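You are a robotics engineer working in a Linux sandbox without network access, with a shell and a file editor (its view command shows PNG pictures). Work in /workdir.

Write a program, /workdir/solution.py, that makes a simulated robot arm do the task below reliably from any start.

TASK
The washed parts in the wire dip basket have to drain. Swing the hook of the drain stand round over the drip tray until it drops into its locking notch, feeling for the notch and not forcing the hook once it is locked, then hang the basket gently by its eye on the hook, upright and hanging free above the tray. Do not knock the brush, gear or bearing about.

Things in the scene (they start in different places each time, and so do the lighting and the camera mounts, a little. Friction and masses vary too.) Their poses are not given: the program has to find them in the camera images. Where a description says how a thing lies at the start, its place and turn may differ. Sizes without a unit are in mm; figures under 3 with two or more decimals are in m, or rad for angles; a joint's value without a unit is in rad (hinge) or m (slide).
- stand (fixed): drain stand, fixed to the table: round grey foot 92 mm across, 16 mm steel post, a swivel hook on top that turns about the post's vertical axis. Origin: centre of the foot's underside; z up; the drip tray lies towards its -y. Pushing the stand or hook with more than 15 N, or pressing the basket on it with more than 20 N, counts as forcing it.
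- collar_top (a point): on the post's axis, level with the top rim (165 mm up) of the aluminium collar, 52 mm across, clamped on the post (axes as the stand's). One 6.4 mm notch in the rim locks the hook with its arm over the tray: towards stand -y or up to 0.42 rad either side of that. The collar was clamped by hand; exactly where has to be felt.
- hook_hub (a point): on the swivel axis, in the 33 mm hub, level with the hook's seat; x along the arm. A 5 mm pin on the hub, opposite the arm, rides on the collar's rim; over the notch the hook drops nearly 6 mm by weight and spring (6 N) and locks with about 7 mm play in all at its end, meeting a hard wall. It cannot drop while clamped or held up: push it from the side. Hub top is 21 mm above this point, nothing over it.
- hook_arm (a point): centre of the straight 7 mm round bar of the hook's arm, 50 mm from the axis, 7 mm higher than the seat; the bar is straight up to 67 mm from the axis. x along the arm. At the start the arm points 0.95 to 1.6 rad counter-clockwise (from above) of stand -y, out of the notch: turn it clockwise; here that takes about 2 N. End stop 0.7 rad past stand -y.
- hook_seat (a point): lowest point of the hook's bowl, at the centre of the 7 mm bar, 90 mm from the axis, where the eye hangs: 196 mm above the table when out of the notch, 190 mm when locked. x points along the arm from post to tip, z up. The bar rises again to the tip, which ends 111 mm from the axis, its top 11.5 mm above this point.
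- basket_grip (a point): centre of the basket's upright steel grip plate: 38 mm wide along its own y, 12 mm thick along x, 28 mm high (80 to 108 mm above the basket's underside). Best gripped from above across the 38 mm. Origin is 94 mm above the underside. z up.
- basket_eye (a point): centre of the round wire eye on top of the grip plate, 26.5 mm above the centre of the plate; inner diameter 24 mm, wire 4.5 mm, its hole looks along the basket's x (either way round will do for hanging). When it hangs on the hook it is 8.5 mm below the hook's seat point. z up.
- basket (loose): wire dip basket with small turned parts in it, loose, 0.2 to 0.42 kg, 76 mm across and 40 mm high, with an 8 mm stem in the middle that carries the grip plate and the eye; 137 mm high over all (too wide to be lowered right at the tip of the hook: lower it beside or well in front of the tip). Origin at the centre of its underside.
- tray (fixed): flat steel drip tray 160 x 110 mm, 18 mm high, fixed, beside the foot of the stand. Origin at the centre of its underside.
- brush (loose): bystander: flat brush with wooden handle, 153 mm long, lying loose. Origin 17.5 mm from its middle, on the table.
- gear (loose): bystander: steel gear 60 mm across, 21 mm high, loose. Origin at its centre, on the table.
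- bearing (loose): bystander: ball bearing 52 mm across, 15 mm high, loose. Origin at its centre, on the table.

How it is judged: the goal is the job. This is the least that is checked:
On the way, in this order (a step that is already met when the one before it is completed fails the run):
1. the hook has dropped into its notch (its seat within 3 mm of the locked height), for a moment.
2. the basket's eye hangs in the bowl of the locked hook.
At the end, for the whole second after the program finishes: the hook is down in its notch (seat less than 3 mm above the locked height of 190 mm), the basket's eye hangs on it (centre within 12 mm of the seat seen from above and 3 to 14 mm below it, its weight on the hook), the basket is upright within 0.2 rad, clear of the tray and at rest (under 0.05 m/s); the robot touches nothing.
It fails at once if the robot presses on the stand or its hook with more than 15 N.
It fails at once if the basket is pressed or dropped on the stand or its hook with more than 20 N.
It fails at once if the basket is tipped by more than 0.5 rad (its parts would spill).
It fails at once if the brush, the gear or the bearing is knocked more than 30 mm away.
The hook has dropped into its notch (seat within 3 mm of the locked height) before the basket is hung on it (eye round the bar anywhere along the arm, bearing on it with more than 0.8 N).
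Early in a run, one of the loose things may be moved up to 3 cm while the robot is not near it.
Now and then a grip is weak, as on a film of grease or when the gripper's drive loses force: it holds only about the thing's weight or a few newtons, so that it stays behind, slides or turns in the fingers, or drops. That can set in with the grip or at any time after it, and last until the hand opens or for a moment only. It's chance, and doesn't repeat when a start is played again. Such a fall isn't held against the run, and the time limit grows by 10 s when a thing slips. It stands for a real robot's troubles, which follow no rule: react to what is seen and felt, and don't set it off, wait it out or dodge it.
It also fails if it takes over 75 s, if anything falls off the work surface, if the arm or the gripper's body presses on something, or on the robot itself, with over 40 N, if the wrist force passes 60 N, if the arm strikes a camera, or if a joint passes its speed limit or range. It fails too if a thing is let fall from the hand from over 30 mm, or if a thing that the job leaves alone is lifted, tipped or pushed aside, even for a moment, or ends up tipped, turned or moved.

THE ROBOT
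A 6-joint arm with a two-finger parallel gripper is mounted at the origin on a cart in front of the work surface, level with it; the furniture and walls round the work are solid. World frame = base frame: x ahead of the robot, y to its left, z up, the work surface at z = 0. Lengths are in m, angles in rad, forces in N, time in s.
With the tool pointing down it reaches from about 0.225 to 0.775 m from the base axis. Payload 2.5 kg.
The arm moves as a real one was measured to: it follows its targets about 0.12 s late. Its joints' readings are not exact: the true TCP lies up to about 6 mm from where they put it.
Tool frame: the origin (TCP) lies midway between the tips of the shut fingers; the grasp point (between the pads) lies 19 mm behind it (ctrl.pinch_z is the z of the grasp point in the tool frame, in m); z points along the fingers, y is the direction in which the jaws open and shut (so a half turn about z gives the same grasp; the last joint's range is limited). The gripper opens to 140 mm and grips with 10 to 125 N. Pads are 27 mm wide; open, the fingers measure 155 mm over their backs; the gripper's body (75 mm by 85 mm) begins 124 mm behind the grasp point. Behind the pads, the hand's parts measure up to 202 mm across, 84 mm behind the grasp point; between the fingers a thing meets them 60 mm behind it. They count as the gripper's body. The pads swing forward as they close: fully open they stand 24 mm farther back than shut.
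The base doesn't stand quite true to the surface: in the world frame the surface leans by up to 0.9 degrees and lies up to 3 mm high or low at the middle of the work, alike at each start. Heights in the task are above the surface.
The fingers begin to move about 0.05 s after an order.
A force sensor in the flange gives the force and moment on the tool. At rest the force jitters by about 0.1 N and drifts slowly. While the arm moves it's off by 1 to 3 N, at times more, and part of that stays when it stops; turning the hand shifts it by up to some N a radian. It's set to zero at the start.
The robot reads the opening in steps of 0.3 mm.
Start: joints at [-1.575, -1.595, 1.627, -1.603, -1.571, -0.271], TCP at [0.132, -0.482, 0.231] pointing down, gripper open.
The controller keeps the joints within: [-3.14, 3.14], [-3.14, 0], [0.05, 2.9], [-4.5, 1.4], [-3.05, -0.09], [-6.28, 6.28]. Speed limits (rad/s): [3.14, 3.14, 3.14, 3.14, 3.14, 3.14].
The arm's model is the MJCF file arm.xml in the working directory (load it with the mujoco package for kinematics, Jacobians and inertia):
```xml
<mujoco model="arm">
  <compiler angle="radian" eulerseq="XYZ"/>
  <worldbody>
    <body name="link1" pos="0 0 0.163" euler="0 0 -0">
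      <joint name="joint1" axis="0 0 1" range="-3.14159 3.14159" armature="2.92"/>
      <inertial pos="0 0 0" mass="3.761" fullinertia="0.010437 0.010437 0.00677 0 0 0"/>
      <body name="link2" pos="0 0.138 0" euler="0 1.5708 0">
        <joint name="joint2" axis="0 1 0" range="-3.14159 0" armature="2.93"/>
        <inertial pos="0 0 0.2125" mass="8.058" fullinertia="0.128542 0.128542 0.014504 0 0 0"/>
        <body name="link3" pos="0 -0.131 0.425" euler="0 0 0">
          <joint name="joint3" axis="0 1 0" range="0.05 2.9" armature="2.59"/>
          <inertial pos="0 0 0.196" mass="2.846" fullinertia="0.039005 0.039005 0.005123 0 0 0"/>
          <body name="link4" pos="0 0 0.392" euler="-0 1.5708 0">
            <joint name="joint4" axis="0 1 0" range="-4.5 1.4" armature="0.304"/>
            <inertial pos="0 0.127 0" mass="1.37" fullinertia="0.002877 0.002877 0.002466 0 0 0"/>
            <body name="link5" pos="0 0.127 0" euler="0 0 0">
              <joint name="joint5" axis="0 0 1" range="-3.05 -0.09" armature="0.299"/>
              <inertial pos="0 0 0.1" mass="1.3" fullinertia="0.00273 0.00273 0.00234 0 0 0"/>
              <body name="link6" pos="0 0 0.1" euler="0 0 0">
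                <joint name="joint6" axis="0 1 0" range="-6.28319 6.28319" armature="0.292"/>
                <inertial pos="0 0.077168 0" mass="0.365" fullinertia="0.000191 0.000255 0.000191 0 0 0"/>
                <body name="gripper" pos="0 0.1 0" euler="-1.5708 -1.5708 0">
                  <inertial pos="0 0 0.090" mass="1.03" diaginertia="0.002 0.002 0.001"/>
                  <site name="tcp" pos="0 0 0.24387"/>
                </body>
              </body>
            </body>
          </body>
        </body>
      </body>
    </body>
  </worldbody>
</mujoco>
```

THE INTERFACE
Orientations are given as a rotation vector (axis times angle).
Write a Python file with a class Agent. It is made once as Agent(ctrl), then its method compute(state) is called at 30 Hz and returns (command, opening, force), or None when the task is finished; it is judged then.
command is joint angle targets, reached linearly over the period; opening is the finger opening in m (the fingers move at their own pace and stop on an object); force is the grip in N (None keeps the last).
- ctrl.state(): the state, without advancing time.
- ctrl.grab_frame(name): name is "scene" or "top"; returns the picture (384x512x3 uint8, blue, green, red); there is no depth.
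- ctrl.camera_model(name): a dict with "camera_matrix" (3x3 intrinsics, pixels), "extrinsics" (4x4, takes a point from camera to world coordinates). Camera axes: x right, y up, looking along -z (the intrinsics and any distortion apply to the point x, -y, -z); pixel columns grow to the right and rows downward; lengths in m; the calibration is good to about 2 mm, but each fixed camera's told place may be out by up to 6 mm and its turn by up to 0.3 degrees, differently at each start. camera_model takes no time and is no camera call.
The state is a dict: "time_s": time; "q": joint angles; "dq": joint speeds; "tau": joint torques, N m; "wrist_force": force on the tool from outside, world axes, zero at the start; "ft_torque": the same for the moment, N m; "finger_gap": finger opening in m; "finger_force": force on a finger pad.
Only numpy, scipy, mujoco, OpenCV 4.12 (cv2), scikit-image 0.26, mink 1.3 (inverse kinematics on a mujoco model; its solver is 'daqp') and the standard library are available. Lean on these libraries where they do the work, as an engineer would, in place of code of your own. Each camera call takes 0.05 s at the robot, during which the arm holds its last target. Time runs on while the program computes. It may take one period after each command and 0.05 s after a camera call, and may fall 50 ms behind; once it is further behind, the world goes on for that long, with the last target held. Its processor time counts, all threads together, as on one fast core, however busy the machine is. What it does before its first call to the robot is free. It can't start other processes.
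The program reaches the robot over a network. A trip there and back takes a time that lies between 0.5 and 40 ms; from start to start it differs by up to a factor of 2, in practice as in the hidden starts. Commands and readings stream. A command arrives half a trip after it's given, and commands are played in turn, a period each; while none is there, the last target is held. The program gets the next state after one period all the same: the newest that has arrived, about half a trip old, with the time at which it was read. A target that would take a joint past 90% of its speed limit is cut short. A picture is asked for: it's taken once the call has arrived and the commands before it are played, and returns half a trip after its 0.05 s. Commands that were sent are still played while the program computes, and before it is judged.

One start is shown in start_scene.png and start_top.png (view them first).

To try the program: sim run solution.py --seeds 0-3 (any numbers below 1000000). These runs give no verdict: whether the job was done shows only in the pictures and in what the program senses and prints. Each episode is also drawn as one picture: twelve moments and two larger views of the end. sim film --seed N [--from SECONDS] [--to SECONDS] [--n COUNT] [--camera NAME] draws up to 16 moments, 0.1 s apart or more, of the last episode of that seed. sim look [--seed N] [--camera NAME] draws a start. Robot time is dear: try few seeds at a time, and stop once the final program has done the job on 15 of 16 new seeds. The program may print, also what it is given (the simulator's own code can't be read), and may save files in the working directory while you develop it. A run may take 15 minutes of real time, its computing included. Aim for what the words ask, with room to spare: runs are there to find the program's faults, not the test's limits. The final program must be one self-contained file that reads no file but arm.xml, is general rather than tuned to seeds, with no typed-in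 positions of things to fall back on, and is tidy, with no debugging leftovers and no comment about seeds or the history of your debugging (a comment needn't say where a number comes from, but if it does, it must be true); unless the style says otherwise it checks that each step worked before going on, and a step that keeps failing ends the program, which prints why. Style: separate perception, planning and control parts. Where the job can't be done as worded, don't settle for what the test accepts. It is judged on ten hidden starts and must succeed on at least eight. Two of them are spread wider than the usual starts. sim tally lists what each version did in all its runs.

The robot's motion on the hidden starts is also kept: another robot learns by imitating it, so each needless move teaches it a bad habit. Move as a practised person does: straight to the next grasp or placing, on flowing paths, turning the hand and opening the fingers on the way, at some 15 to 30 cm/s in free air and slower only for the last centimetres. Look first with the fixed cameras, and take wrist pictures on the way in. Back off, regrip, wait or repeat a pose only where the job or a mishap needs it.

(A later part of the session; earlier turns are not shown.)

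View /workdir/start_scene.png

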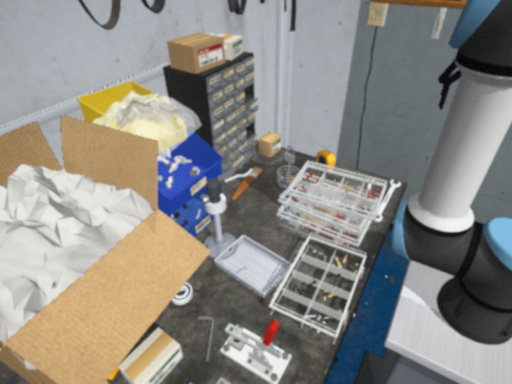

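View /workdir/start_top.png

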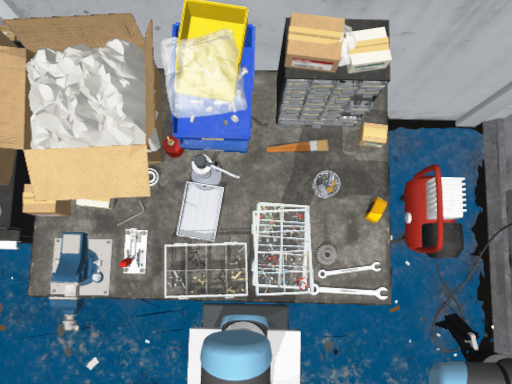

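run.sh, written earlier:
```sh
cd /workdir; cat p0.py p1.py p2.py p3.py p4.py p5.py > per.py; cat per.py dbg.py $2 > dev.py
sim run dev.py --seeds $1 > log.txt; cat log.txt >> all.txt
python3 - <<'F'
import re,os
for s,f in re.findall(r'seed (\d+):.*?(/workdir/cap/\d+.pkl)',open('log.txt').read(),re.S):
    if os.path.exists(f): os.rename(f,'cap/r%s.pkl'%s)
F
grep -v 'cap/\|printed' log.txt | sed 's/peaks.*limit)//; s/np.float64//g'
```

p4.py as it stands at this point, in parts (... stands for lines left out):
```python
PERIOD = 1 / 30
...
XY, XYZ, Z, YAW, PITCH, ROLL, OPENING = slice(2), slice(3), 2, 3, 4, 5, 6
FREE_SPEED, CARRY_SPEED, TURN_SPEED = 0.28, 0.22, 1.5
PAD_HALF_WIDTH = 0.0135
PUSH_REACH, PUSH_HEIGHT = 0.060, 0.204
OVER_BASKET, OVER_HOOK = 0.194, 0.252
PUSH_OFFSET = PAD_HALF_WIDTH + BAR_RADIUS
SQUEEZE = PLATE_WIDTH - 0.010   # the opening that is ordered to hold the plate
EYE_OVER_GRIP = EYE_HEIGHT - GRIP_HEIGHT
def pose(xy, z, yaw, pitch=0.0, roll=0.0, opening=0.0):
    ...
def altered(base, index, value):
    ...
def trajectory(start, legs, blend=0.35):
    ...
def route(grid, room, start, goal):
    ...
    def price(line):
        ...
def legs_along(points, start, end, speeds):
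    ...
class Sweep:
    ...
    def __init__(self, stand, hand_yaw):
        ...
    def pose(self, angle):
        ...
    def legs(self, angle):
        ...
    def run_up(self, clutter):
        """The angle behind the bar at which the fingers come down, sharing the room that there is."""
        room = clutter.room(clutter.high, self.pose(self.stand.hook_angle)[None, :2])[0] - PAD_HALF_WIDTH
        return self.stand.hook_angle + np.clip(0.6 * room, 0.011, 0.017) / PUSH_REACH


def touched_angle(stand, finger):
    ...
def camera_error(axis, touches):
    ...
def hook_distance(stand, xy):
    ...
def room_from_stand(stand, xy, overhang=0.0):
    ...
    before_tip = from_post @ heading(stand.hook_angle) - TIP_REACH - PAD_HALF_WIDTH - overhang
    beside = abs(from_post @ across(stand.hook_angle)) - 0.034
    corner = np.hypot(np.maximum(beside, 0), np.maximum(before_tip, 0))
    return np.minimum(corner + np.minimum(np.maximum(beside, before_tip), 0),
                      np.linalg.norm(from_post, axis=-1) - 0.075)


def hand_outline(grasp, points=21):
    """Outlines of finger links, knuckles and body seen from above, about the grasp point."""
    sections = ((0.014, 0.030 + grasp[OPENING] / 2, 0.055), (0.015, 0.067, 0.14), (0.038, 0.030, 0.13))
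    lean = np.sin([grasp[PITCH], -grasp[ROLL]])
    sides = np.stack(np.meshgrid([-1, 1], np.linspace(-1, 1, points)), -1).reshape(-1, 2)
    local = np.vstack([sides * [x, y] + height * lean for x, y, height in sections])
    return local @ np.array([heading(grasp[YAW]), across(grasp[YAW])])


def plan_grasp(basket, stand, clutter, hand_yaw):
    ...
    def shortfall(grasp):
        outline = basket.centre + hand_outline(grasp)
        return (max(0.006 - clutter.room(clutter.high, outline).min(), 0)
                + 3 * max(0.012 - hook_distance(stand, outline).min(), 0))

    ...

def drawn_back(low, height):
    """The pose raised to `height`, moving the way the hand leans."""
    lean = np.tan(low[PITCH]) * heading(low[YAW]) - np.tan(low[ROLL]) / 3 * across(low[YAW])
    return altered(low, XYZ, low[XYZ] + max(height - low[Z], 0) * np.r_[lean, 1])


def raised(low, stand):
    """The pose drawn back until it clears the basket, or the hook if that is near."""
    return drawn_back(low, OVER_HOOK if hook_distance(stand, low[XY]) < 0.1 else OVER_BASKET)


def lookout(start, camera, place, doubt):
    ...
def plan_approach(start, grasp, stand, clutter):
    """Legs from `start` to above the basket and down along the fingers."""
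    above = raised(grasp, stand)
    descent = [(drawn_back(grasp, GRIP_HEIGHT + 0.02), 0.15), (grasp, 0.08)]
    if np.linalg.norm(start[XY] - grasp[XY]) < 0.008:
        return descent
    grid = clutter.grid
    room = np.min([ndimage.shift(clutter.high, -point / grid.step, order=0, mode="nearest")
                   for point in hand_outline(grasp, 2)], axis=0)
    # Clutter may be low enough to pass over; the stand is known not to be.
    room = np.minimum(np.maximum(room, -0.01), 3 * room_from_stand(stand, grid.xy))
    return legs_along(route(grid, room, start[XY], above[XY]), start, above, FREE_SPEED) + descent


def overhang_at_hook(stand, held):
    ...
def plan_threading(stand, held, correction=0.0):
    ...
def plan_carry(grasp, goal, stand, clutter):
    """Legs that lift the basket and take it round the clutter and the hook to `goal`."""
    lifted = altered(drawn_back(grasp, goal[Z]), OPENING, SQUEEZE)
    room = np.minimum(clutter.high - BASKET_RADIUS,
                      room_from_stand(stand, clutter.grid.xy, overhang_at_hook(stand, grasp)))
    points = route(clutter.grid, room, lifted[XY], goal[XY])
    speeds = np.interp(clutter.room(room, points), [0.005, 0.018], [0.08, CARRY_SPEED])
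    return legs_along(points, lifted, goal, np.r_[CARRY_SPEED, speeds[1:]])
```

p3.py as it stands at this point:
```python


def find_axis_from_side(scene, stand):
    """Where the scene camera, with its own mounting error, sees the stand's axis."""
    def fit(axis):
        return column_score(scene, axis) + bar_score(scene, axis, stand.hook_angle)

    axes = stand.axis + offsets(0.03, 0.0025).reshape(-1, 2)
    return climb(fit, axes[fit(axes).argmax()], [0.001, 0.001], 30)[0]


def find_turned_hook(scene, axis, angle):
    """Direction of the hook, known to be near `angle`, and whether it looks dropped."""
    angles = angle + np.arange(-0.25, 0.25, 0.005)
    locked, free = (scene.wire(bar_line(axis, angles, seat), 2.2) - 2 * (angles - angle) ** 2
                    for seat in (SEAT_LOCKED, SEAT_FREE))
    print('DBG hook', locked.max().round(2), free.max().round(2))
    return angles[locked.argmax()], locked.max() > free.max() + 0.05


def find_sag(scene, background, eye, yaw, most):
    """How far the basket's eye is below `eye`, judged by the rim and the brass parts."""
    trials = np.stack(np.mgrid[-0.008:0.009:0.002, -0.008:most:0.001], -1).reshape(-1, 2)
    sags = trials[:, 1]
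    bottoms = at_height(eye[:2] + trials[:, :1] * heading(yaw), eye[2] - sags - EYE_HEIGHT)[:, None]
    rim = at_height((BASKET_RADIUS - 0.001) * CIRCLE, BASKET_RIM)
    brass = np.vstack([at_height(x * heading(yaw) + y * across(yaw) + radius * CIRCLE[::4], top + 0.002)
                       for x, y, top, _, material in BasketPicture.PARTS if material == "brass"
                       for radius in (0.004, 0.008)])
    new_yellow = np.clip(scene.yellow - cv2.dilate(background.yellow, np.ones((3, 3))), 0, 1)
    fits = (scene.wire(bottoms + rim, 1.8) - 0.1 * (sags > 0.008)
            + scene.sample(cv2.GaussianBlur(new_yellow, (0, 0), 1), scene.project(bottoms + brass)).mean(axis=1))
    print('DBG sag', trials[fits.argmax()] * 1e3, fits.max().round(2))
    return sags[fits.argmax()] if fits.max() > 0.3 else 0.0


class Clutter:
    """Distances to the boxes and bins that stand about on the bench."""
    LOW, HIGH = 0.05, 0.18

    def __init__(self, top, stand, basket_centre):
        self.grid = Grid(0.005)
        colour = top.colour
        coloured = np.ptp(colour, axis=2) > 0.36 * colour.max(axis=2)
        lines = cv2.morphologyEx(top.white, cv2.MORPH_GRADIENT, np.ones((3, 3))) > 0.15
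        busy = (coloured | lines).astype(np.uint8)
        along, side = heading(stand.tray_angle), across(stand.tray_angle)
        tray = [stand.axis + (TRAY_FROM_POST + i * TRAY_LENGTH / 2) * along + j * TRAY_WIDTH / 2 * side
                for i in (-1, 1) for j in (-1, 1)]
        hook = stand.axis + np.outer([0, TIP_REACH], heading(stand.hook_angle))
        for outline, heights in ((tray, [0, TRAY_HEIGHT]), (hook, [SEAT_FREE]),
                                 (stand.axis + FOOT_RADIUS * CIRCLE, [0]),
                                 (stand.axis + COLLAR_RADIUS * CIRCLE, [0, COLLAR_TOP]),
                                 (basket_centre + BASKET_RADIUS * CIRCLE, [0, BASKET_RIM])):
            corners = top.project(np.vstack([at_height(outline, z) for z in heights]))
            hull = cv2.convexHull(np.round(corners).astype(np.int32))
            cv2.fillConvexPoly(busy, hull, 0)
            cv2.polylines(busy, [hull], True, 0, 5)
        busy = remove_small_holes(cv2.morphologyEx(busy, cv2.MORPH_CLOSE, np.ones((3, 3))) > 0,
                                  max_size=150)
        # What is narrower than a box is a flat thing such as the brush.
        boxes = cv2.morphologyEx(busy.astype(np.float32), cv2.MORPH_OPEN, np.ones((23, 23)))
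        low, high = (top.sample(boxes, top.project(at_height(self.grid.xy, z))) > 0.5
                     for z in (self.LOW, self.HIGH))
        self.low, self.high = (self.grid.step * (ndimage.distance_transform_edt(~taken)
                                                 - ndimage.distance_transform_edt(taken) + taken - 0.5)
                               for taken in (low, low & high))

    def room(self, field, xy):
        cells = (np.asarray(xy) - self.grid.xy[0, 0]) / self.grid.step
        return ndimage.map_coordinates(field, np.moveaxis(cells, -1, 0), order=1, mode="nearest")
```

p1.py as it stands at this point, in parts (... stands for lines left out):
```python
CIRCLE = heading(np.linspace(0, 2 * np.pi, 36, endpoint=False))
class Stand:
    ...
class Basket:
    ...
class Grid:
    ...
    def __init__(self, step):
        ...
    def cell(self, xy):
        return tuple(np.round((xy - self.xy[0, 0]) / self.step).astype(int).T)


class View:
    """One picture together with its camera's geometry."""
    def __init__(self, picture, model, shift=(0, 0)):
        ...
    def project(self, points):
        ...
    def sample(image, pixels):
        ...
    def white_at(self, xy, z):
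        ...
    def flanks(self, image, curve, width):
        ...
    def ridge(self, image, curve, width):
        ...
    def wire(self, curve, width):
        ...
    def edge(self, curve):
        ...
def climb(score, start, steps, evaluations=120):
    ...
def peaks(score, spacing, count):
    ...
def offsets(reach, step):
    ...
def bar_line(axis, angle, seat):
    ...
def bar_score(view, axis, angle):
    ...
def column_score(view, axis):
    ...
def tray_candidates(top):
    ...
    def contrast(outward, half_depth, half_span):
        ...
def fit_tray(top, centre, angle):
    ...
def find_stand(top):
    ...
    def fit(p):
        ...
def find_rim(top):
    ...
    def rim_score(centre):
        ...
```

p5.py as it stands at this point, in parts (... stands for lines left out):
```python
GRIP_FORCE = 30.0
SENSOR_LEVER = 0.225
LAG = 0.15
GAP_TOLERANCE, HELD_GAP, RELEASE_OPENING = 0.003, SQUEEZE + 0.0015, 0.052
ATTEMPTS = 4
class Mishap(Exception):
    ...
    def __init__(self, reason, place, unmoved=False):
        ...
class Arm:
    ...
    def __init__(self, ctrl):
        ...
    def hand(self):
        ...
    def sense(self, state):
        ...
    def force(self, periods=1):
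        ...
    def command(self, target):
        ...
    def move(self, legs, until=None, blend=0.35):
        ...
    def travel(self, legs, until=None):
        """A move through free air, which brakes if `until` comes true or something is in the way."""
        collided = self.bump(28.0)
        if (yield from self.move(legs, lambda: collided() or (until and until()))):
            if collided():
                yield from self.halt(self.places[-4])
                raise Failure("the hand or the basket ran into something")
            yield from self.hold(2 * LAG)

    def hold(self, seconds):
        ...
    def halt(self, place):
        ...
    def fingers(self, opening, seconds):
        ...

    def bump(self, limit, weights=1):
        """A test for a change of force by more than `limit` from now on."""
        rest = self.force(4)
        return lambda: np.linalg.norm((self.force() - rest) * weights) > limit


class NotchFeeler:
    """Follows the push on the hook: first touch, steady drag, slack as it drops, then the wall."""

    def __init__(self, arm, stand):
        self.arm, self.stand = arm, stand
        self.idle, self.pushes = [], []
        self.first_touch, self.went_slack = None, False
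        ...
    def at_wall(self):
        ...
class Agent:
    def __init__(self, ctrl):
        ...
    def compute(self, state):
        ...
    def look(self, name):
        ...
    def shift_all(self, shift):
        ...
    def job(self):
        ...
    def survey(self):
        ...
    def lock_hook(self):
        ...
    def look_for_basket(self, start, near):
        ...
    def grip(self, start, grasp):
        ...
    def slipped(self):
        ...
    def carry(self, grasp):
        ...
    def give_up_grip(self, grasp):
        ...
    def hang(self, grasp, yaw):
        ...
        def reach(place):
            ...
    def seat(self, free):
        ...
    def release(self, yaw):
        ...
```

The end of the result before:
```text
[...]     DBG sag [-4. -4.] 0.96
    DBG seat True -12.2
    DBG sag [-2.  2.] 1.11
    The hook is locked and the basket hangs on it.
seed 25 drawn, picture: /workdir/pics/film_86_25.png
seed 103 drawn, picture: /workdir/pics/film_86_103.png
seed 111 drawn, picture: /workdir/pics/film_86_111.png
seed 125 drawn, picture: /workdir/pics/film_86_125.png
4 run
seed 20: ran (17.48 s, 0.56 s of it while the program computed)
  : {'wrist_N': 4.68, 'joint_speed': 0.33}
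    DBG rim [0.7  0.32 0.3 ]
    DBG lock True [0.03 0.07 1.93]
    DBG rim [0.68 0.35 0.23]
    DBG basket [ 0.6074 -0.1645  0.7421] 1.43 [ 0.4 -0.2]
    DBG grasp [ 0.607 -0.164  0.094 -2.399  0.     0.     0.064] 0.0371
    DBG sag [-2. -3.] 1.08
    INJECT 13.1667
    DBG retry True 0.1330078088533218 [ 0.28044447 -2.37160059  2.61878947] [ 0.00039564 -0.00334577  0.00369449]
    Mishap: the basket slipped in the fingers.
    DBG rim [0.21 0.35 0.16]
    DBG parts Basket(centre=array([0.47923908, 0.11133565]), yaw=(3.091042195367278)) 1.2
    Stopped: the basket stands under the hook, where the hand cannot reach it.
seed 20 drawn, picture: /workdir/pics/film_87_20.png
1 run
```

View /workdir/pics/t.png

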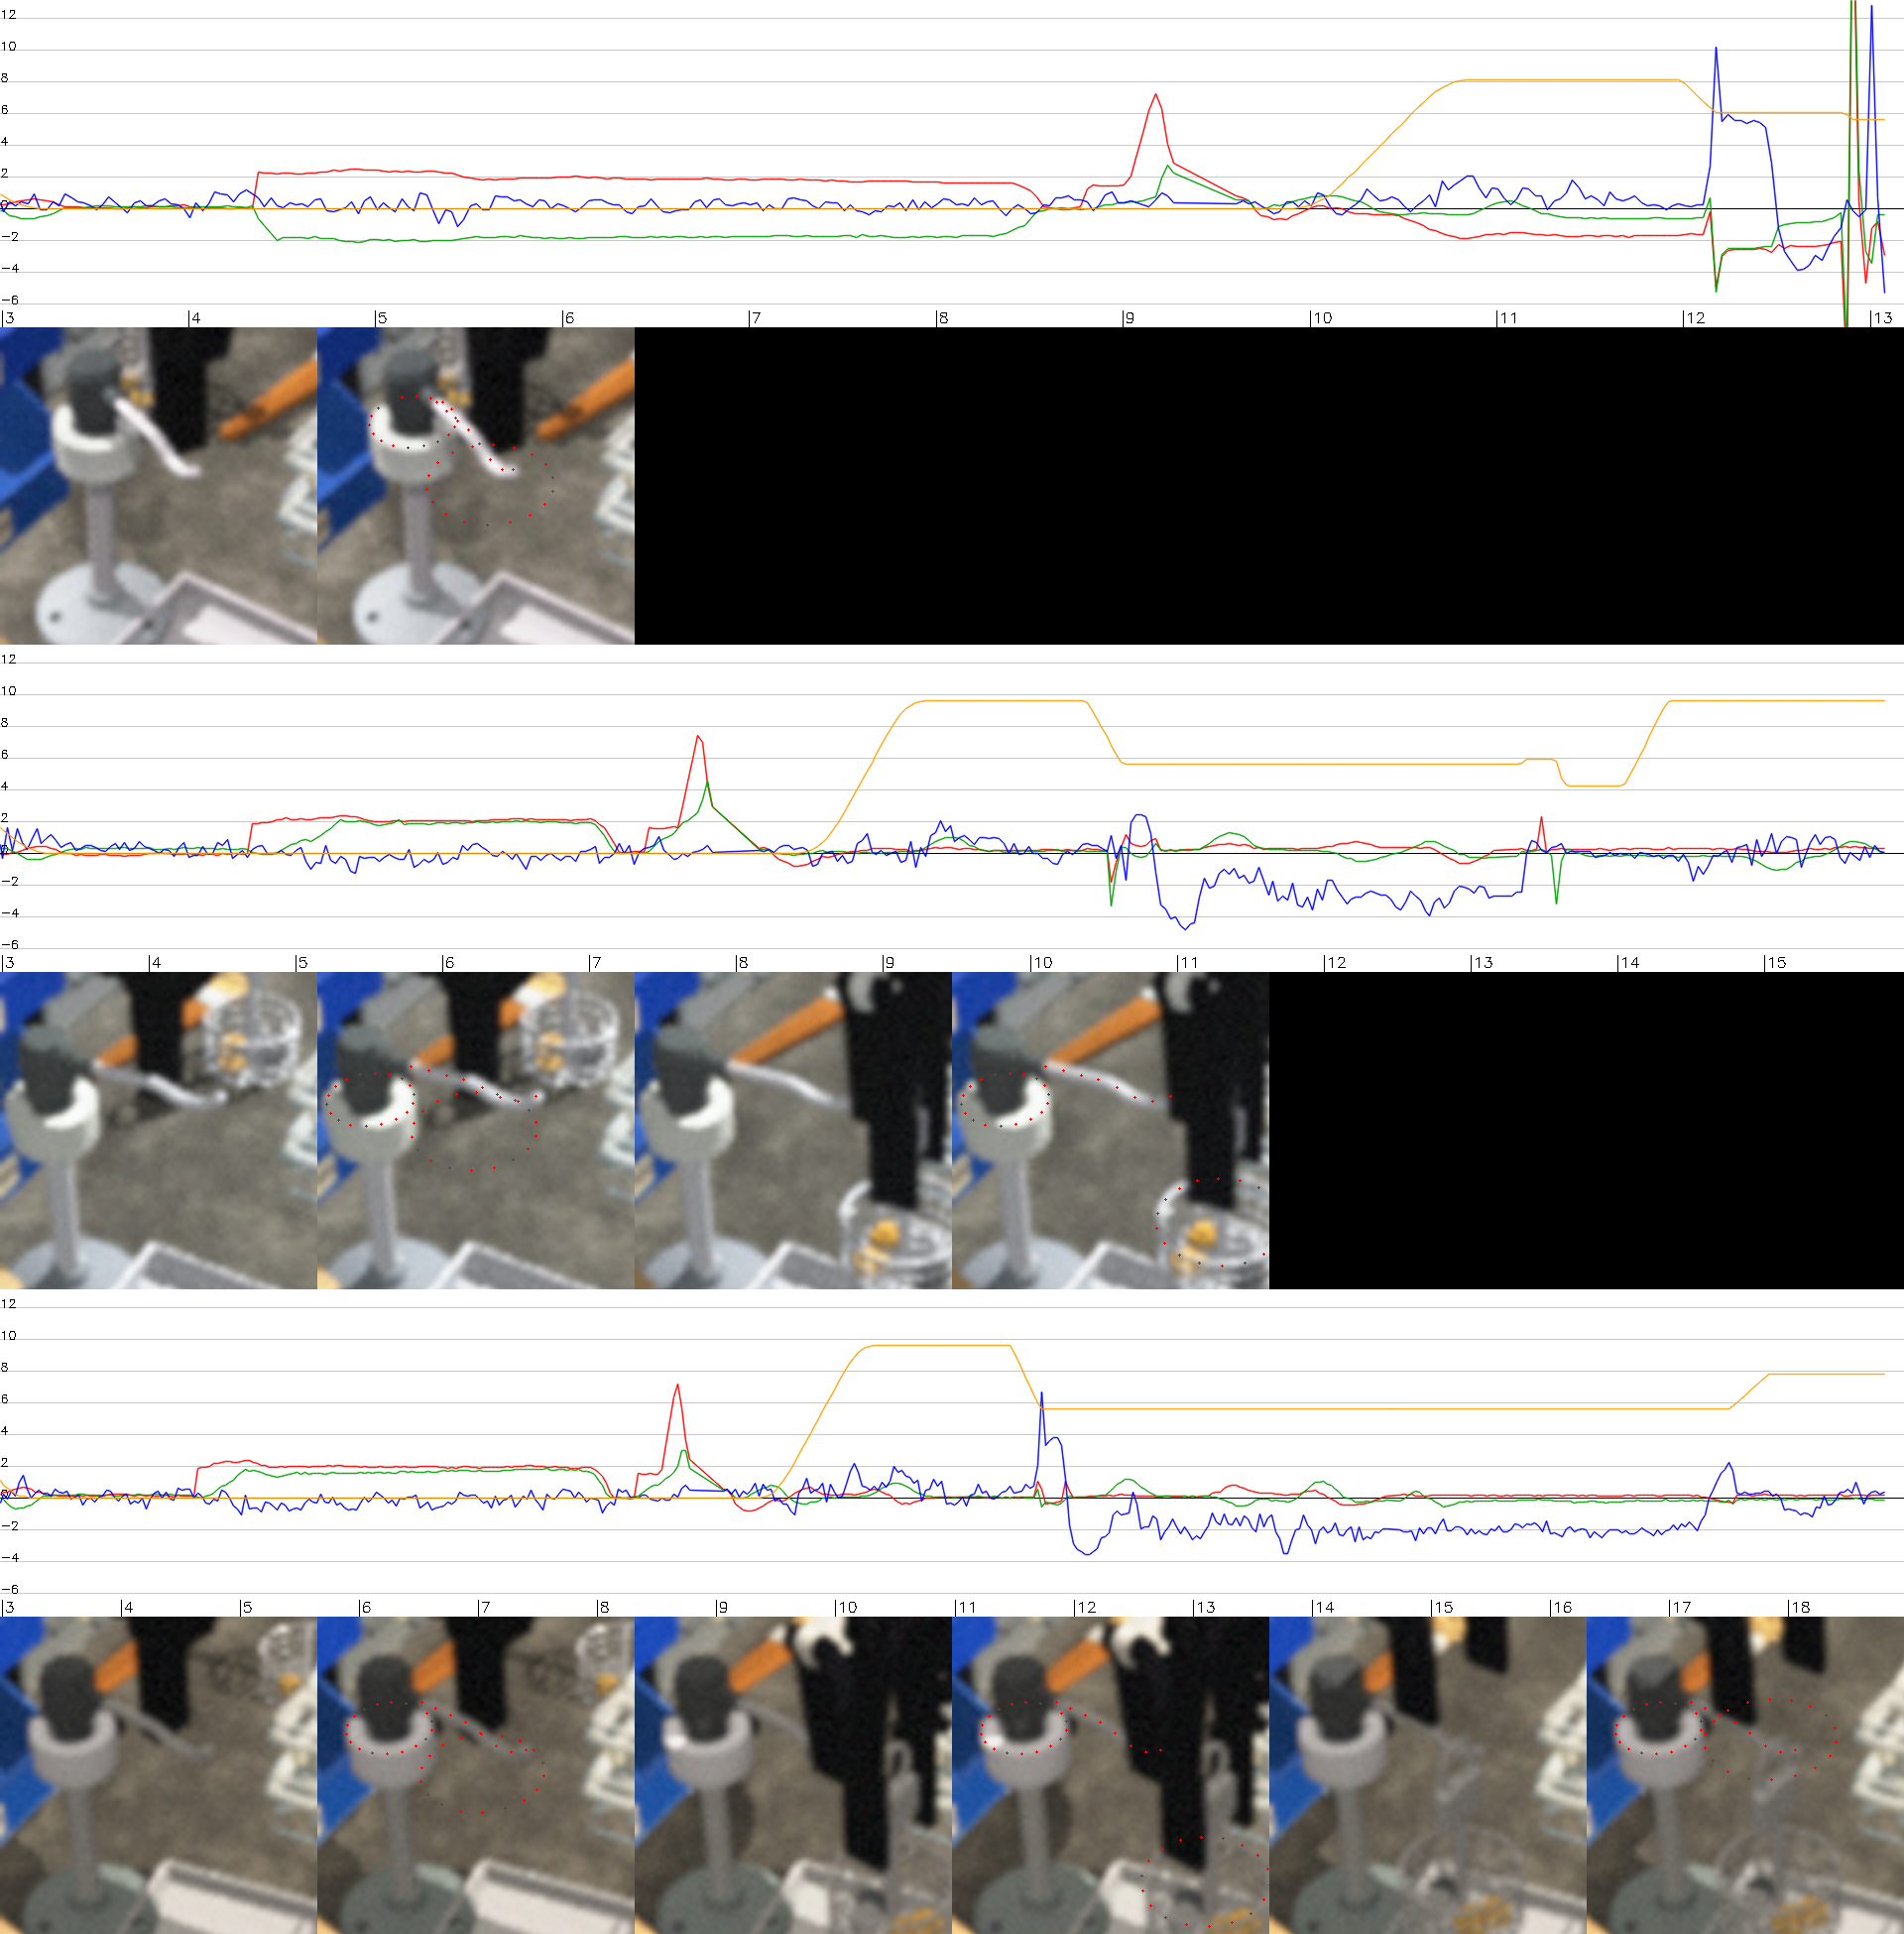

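```bash
cd /workdir; python3 - <<'E'
def rep(s,a,b):
    assert a in s,a
    return s.replace(a,b)
s=open('p4.py').read()
a=s.index('def hand_outline');b=s.index('def raised')
s=s[:a]+'''def hand_section(grasp, half_depth, half_width, height, points):
    """Outline of the hand at a height above the grasp point, seen from above about that point."""
    sides = np.stack(np.meshgrid([-1, 1], np.linspace(-1, 1, points)), -1).reshape(-1, 2)
    local = sides * [half_depth, half_width] + height * np.tan([grasp[PITCH], -grasp[ROLL]])
    return local @ np.array([heading(grasp[YAW]), across(grasp[YAW])])


def hand_outline(grasp, points=7):
    """Outlines of the hand's widest parts: finger joints, knuckles and body."""
    sections = ((0.014, 0.030 + grasp[OPENING] / 2, 0.055), (0.015, 0.067, 0.14), (0.038, 0.030, 0.13))
    return np.vstack([hand_section(grasp, *section, points) for section in sections])


def plan_grasp(basket, stand, clutter, hand_yaw):
    """The grip across the plate: upright, or narrower and leaning where something stands close."""
    def from_hook(grasp):
        links = hand_section(grasp, 0.021, 0.064, SEAT_LOCKED - GRIP_HEIGHT, 31)
        return hook_distance(stand, basket.centre + links).min()

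    def shortfall(grasp):
        from_clutter = clutter.room(basket.centre + hand_outline(grasp)).min()
        return max(0.006 - from_clutter, 0) + 3 * max(0.012 - from_hook(grasp), 0)

    yaw = nearest_turn(basket.yaw, hand_yaw, np.pi)
    upright = pose(basket.centre, GRIP_HEIGHT, yaw, opening=0.064)
    if shortfall(upright) == 0:
        return upright
    best = min((pose(basket.centre, GRIP_HEIGHT, yaw, pitch, roll, 0.054)
                for pitch in np.linspace(-0.56, 0.56, 15) for roll in np.linspace(-0.2, 0.2, 11)),
               key=lambda g: 40 * shortfall(g) + abs(g[ROLL]) + 0.4 * abs(g[PITCH]) + 2 * g[PITCH] ** 2)
    if from_hook(best) < 0.005:
        raise Failure("the basket stands under the hook, where the hand cannot reach it")
    return best


def drawn_back(low, height, sideways=1.0):
    """The pose raised to `height` along the fingers; `sideways` scales the drift along the jaws."""
    lean = np.tan(low[PITCH]) * heading(low[YAW]) - sideways * np.tan(low[ROLL]) * across(low[YAW])
    return altered(low, XYZ, low[XYZ] + max(height - low[Z], 0) * np.r_[lean, 1])


'''+s[b:]
s=rep(s,'< 0.1 else OVER_BASKET)','< 0.1 else OVER_BASKET, 0.4)')
s=rep(s,'GRIP_HEIGHT + 0.02)','GRIP_HEIGHT + 0.02, 0.4)')
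s=rep(s,'clutter.room(clutter.high, self','clutter.room(self')
s=rep(s,'clutter.room(room, points)','clutter.grid.sample(room, points)')
s=rep(s,'clutter.high','clutter.distance')
open('p4.py','w').write(s)
s=open('p3.py').read()
a=s.index('        low, high = (top')
s=s[:a]+'''        # A tall, upright thing covers its place in the picture both low down and high up.
        taken = np.all([top.sample(boxes, top.project(at_height(self.grid.xy, z))) > 0.5
                        for z in (0.05, 0.18)], axis=0)
        cells = ndimage.distance_transform_edt(~taken) - ndimage.distance_transform_edt(taken)
        self.distance = self.grid.step * (cells + taken - 0.5)

    def room(self, xy):
        return self.grid.sample(self.distance, xy)
'''
s=rep(s,'    LOW, HIGH = 0.05, 0.18\n','')
open('p3.py','w').write(s)
s=open('p1.py').read()
s=rep(s,'''astype(int).T)
''','''astype(int).T)

    def sample(self, field, xy):
        return ndimage.map_coordinates(field, ((xy - self.xy[0, 0]) / self.step).T, order=1, mode="nearest")
''')
open('p1.py','w').write(s)
s=open('p5.py').read()
a=s.index('    def bump(');b=s.index('class NotchFeeler')
s=s[:a]+'''    def bump(self, limit, periods=2, weights=1):
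        """A test for whether the force has differed from now by more than `limit` for some periods."""
        rest = np.median(self.forces[-4:], axis=0)
        return lambda: np.linalg.norm((self.forces[-periods:] - rest) * weights, axis=1).min() > limit


'''+s[b:]
s=rep(s,'self.bump(28.0)','self.bump(22.0, periods=3)')
open('p5.py','w').write(s)
E
bash run.sh 25 | grep -v 'DBG [sS]tand\|gaps\|DBG hook\|DBG rim'; bash run.sh 20 i.py | grep -v 'DBG [sS]tand\|gaps\|DBG hook\|shift'; python3 a.py 25 20 103;  grep -v DBG per.py > solution.py; sed -n '/^# Control/,$p' solution.py
```

View /workdir/pics/t.png

```text
seed 25: ran (20.77 s, 0.36 s of it while the program computed)
  : {'wrist_N': 6.01, 'joint_speed': 0.38}
    DBG lock True [-0.39 -0.39  1.87]
    DBG shift [ 4.  -3.1]
    DBG basket [ 0.6968 -0.1481  1.2643] 1.41 [0.  0.7]
    DBG grasp [ 0.697 -0.148  0.094 -1.877  0.08   0.2    0.054] 0.040279999999999996
    DBG sag [ 6. -8.] 0.4
    DBG seat True -11.5
    DBG sag [ 8. -8.] 0.78
    The hook is locked and the basket hangs on it.
seed 25 drawn, picture: /workdir/pics/film_88_25.png
1 run
seed 20: stopped at 18.06 s: the force at the wrist passed 60 N (18.06 s, 0.69 s of it while the program computed)
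  : {'wrist_N': 60.66, 'joint_speed': 0.52}
    DBG rim [0.7  0.32 0.3 ]
    DBG lock True [0.03 0.07 1.91]
    DBG rim [0.68 0.22 0.35]
    DBG basket [ 0.607  -0.1648  0.7224] 1.43 [ 0.2 -0.1]
    DBG grasp [ 0.607 -0.165  0.094 -2.419  0.     0.     0.064] 0.0371
    DBG sag [-2. -3.] 1.08
    INJECT 13.275
    DBG retry True 0.12624102657631356 [ 0.04286749 -0.3772505   2.40471038] [ 8.80416841e-05 -7.74800959e-04  4.93881890e-03]
    Mishap: the basket slipped in the fingers.
    DBG rim [0.23 0.35 0.16]
    DBG parts Basket(centre=array([0.4789712 , 0.11105707]), yaw=(3.0856090041712587)) 1.18
seed 20 drawn, picture: /workdir/pics/film_89_20.png
1 run
# Control
# ---------------------------------------------------------------------------------------------
GRIP_FORCE = 30.0
SENSOR_LEVER = 0.225
LAG = 0.15
GAP_TOLERANCE, HELD_GAP, RELEASE_OPENING = 0.003, SQUEEZE + 0.0015, 0.052
ATTEMPTS = 4


class Mishap(Exception):
    """The basket is out of the hand, near `place`, and has to be picked up again."""

    def __init__(self, reason, place, unmoved=False):
        super().__init__(reason)
        self.place, self.unmoved = place, unmoved


class Arm:
    """Turns poses into joint commands and keeps the recent readings."""

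    def __init__(self, ctrl):
        model = mujoco.MjModel.from_xml_path("arm.xml")
        self.ordered, self.measured = mink.Configuration(model), mink.Configuration(model)
        self.task = mink.FrameTask("tcp", "site", position_cost=1.0, orientation_cost=1.0)
        self.pinch = mink.SE3.from_translation(np.array([0, 0, ctrl.pinch_z]))
        self.places, self.forces = [], []
        state = ctrl.state()
        self.ordered.update(state["q"])
        self.sense(state)
        self.target = pose(self.place[:2], self.place[Z], self.hand().rotation().compute_yaw_radians(),
                           opening=self.gap)

    def hand(self):
        return BENCH.inverse() @ self.measured.get_transform_frame_to_world("tcp", "site") @ self.pinch

    def sense(self, state):
        self.measured.update(state["q"])
        self.place, self.gap = self.hand().translation(), state["finger_gap"]
        # Sideways forces at the fingers show far more cleanly in the moment than in the force.
        moment = state["ft_torque"]
        self.forces.append([-moment[1] / SENSOR_LEVER, moment[0] / SENSOR_LEVER, state["wrist_force"][2]])
        self.places.append(self.place)

    def force(self, periods=1):
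        return np.mean(self.forces[-periods:], axis=0)

    def command(self, target):
        self.target = target
        turn = mink.SO3.from_rpy_radians(np.pi + target[ROLL], target[PITCH], target[YAW])
        hand = mink.SE3.from_rotation_and_translation(turn, target[:3])
        self.task.set_target(BENCH @ hand @ self.pinch.inverse())
        for _ in range(2):
            step = mink.solve_ik(self.ordered, [self.task], 1.0, "daqp", damping=1e-6, limits=[])
            self.ordered.integrate_inplace(step, 1.0)
        return self.ordered.q, target[OPENING], GRIP_FORCE

    def move(self, legs, until=None, blend=0.35):
        """Follows the legs; True if `until` cut the move short."""
        for target in trajectory(self.target, legs, blend):
            if until and until():
                return True
            yield self.command(target)
        return False

    def travel(self, legs, until=None):
        """A move through free air, which brakes if `until` comes true or something is in the way."""
        collided = self.bump(22.0, periods=3)
        if (yield from self.move(legs, lambda: collided() or (until and until()))):
            if collided():
                yield from self.halt(self.places[-4])
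                raise Failure("the hand or the basket ran into something")
            yield from self.hold(2 * LAG)

    def hold(self, seconds):
        for _ in range(round(seconds / PERIOD)):
            yield self.command(self.target)

    def halt(self, place):
        """Takes back the commands that run ahead of the arm and lets it come to rest at `place`."""
        yield self.command(altered(self.target, XYZ, place))
        yield from self.hold(LAG)

    def fingers(self, opening, seconds):
        for gap in np.linspace(self.gap, opening, round(seconds / PERIOD) + 1)[1:]:
            yield self.command(altered(self.target, OPENING, gap))

    def bump(self, limit, periods=2, weights=1):
        """A test for whether the force has differed from now by more than `limit` for some periods."""
        rest = np.median(self.forces[-4:], axis=0)
        return lambda: np.linalg.norm((self.forces[-periods:] - rest) * weights, axis=1).min() > limit


class NotchFeeler:
    """Follows the push on the hook: first touch, steady drag, slack as it drops, then the wall."""

    def __init__(self, arm, stand):
        self.arm, self.stand = arm, stand
        self.idle, self.pushes = [], []
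        self.first_touch, self.went_slack = None, False
        self.margin = 1.5

    def at_wall(self):
        arm = self.arm
        if self.first_touch is None:
            self.idle.append(arm.force())
        force = arm.force() - np.median(self.idle[-9:], axis=0)
        push = force[XY] @ across(touched_angle(self.stand, arm.place[XY]))
        if self.first_touch is None:
            if push < 0.7:
                return False
            self.first_touch = arm.places[-2][XY]
        self.pushes.append(push)
        drag = np.median(self.pushes)
        self.went_slack |= len(self.pushes) > 8 and push < 0.4 * drag
        return push > min(max(1.2 * drag, 2.2) + self.margin, 7.0)


class Agent:
    def __init__(self, ctrl):
        self.ctrl = ctrl
        self.arm = Arm(ctrl)
        self.shifts = {"top": np.zeros(2), "scene": np.zeros(2)}   # corrections of the cameras' places
        self.stand = self.clutter = self.background = None
        self.steps = self.job()

    def compute(self, state):
        self.arm.sense(state)
        try:
            return next(self.steps, None)
        except Failure as reason:
            print(f"Stopped: {reason}.")
            return None

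    def look(self, name):
        return View(self.ctrl.grab_frame(name), self.ctrl.camera_model(name), self.shifts[name])

    def shift_all(self, shift):
        """Moves the cameras and all that they have seen."""
        self.shifts = {name: old + shift for name, old in self.shifts.items()}
        self.stand.axis = self.stand.axis + shift
        self.clutter.grid.xy += shift

    def job(self):
        last_seen = self.survey()
        yield from self.lock_hook()
        basket = find_basket(self.look("top"))
        away = self.arm.target[:2] + 0.02 * across(self.stand.hook_angle)
        start = altered(self.arm.target, XY, away)
        for _ in range(ATTEMPTS):
            if basket is None:
                basket = yield from self.look_for_basket(start, last_seen)
                start = self.arm.target
            grasp = plan_grasp(basket, self.stand, self.clutter, start[YAW])
            try:
                yield from self.grip(start, grasp)
                yield from self.carry(grasp)
                hanging_yaw = basket.yaw + self.arm.target[YAW] - grasp[YAW]
                yield from self.hang(grasp, hanging_yaw)
                yield from self.release(hanging_yaw)
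                print("The hook is locked and the basket hangs on it.")
                return
            except Mishap as mishap:
                print(f"Mishap: {mishap}.")
                last_seen, start = mishap.place, self.arm.target
                if not mishap.unmoved:
                    basket, start = None, raised(start, self.stand)
        raise Failure(f"the basket could not be hung in {ATTEMPTS} tries")

    def survey(self):
        """Finds stand and clutter and makes the cameras agree; returns the basket's place."""
        top, scene = self.look("top"), self.look("scene")
        self.stand, self.background = find_stand(top), scene
        basket_centre, _ = find_rim(top)
        self.clutter = Clutter(top, self.stand, basket_centre)
        disagreement = find_axis_from_side(scene, self.stand) - self.stand.axis
        self.shifts["scene"] = -disagreement
        self.shift_all(0.4 * np.clip(disagreement, -0.015, 0.015))
        return basket_centre

    def lock_hook(self):
        """Pushes the hook round until it has dropped and meets the wall of its notch."""
        arm, stand = self.arm, self.stand
        sweep = Sweep(stand, arm.target[YAW])
        angle = sweep.run_up(self.clutter)
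        behind = sweep.pose(angle)
        yield from arm.travel([(altered(behind, Z, OVER_HOOK), FREE_SPEED), (behind, 0.09)])
        feeler = NotchFeeler(arm, stand)
        for _ in range(ATTEMPTS):
            if not (yield from arm.move(sweep.legs(angle), feeler.at_wall, blend=0.2)):
                raise Failure("the hook met neither its notch nor its end stop")
            wall = arm.places[-3]
            yield from arm.halt(wall)
            angle = touched_angle(stand, wall[XY])
            seen, looks_dropped = find_turned_hook(self.look("scene"), stand.axis, angle)
            off_tray = seen - stand.tray_angle
            if abs(off_tray) < NOTCH_SPREAD + 0.15 and (feeler.went_slack or looks_dropped):
                break
            if off_tray < -NOTCH_SPREAD - 0.15:
                raise Failure("the hook reached its end stop without dropping into the notch")
            feeler.margin += 0.7
        else:
            raise Failure("the hook sticks before its notch")
        error = camera_error(stand.axis, [(feeler.first_touch, stand.hook_angle, 0.0008),
                                          (wall[XY], seen, 0.0012)])
        self.shift_all(error)
        stand.hook_angle = touched_angle(stand, wall[XY]) + 0.01

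    def look_for_basket(self, start, near):
        """Draws the arm back out of the top camera's sight of the basket."""
        camera = np.asarray(self.ctrl.camera_model("top")["extrinsics"])[:3, 3]
        for doubt in (0.03, 0.13):
            yield from self.arm.travel([(start, 0.15), (lookout(start, camera, near, doubt), FREE_SPEED)])
            yield from self.arm.hold(LAG)
            top, start = self.look("top"), self.arm.target
            basket = find_basket(top) or find_basket_on_tray(top, self.stand)
            if basket:
                return basket
        raise Failure("the basket is not to be seen standing upright")

    def grip(self, start, grasp):
        arm = self.arm
        yield from arm.travel(plan_approach(start, grasp, self.stand, self.clutter))
        yield from arm.fingers(SQUEEZE, 0.35)
        yield from arm.hold(0.1)
        if self.slipped() or arm.gap > PLATE_WIDTH + 2 * GAP_TOLERANCE:
            yield from arm.fingers(grasp[OPENING], 0.25)
            raise Mishap("the fingers did not close on the grip plate", grasp[XY])

    def slipped(self):
        return self.arm.gap < PLATE_WIDTH - GAP_TOLERANCE

    def carry(self, grasp):
        arm = self.arm
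        entry, _ = plan_threading(self.stand, grasp)[0]
        yield from arm.travel(plan_carry(grasp, entry, self.stand, self.clutter), self.slipped)
        yield from arm.hold(LAG)
        if self.slipped():
            yield from self.give_up_grip(grasp)

    def give_up_grip(self, grasp):
        """After the plate has left the pads: puts the basket back if it is still held by its eye."""
        arm = self.arm
        unmoved = np.linalg.norm(arm.place[XY] - grasp[XY]) < 0.006
        if arm.gap > HELD_GAP:
            back = plan_carry(grasp, arm.target, self.stand, self.clutter)[::-1]
            low = altered(grasp, [Z, OPENING], [EYE_HEIGHT + 0.03, SQUEEZE])
            yield from arm.travel(back + [(low, 0.06)], lambda: arm.gap < HELD_GAP)
            landed = arm.bump(2.5)
            yield from arm.move([(altered(low, Z, GRIP_HEIGHT), 0.015)],
                                lambda: arm.gap < HELD_GAP or landed())
            yield from arm.halt(arm.place)
        yield from arm.fingers(grasp[OPENING], 0.3)
        raise Mishap("the basket slipped in the fingers", arm.place[XY], unmoved)

    def hang(self, grasp, yaw):
        """Threads the eye on the hook and lowers it until the hook bears it."""
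        arm, stand = self.arm, self.stand

        def reach(place):
            return (place[XY] - stand.axis) @ heading(stand.hook_angle)

        nudge = np.zeros(3)
        for _ in range(ATTEMPTS):
            eye = arm.target[XYZ] + [0, 0, EYE_OVER_GRIP]
            sag = find_sag(self.look("scene"), self.background, eye, yaw, most=0.033)
            legs = plan_threading(stand, arm.target, nudge + [0, 0, sag if sag > 0.0035 else 0])
            free, bumped = arm.force(4), arm.bump(2.5, weights=[1, 1, 0.45])
            blocked = yield from arm.move(legs, lambda: bumped() or self.slipped(), blend=0.15)
            push = arm.force() - free
            if blocked:
                yield from arm.halt(arm.places[-3])
            if blocked and reach(arm.place) > SEAT_REACH + 0.008:
                # The tip has met the eye's wire, which it pushes the way the eye has to go.
                push[XY] = push[XY] @ across(stand.hook_angle) * across(stand.hook_angle)
                nudge += 0.005 * push / max(np.linalg.norm(push), 0.5)
            elif not self.slipped() and (yield from self.seat(free)):
                return
            yield from arm.move([leg for leg in legs[:0:-1] if reach(leg[0]) > reach(arm.place) - 0.002]
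                                + legs[:1], blend=0.15)
            yield from arm.hold(LAG)
            if self.slipped():
                yield from self.give_up_grip(grasp)
        raise Failure("the eye does not go over the hook")

    def seat(self, free):
        """Lowers the eye; True once the hook takes the weight that the hand bore in `free`."""
        arm = self.arm
        level = min(arm.force(8)[Z], free[Z] + 0.5)
        lowest = altered(arm.target, Z, arm.target[Z] - 0.016)
        seated = yield from arm.move([(lowest, 0.010)], lambda: arm.force(2)[Z] > level + 1.4, blend=0.1)
        yield from arm.hold(0.1)
        return seated and not self.slipped()

    def release(self, yaw):
        """Lets go, lifts the hand clear and looks whether the basket still hangs."""
        arm, stand = self.arm, self.stand
        yield from arm.fingers(RELEASE_OPENING, 0.35)
        yield from arm.travel([(altered(arm.target, Z, OVER_HOOK), 0.15)])
        eye = at_height(stand.axis + SEAT_REACH * heading(stand.hook_angle), SEAT_LOCKED - EYE_SAG)
        if find_sag(self.look("scene"), self.background, eye, yaw, most=0.065) > 0.04:
            raise Mishap("the basket did not stay on the hook", eye[XY])
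```

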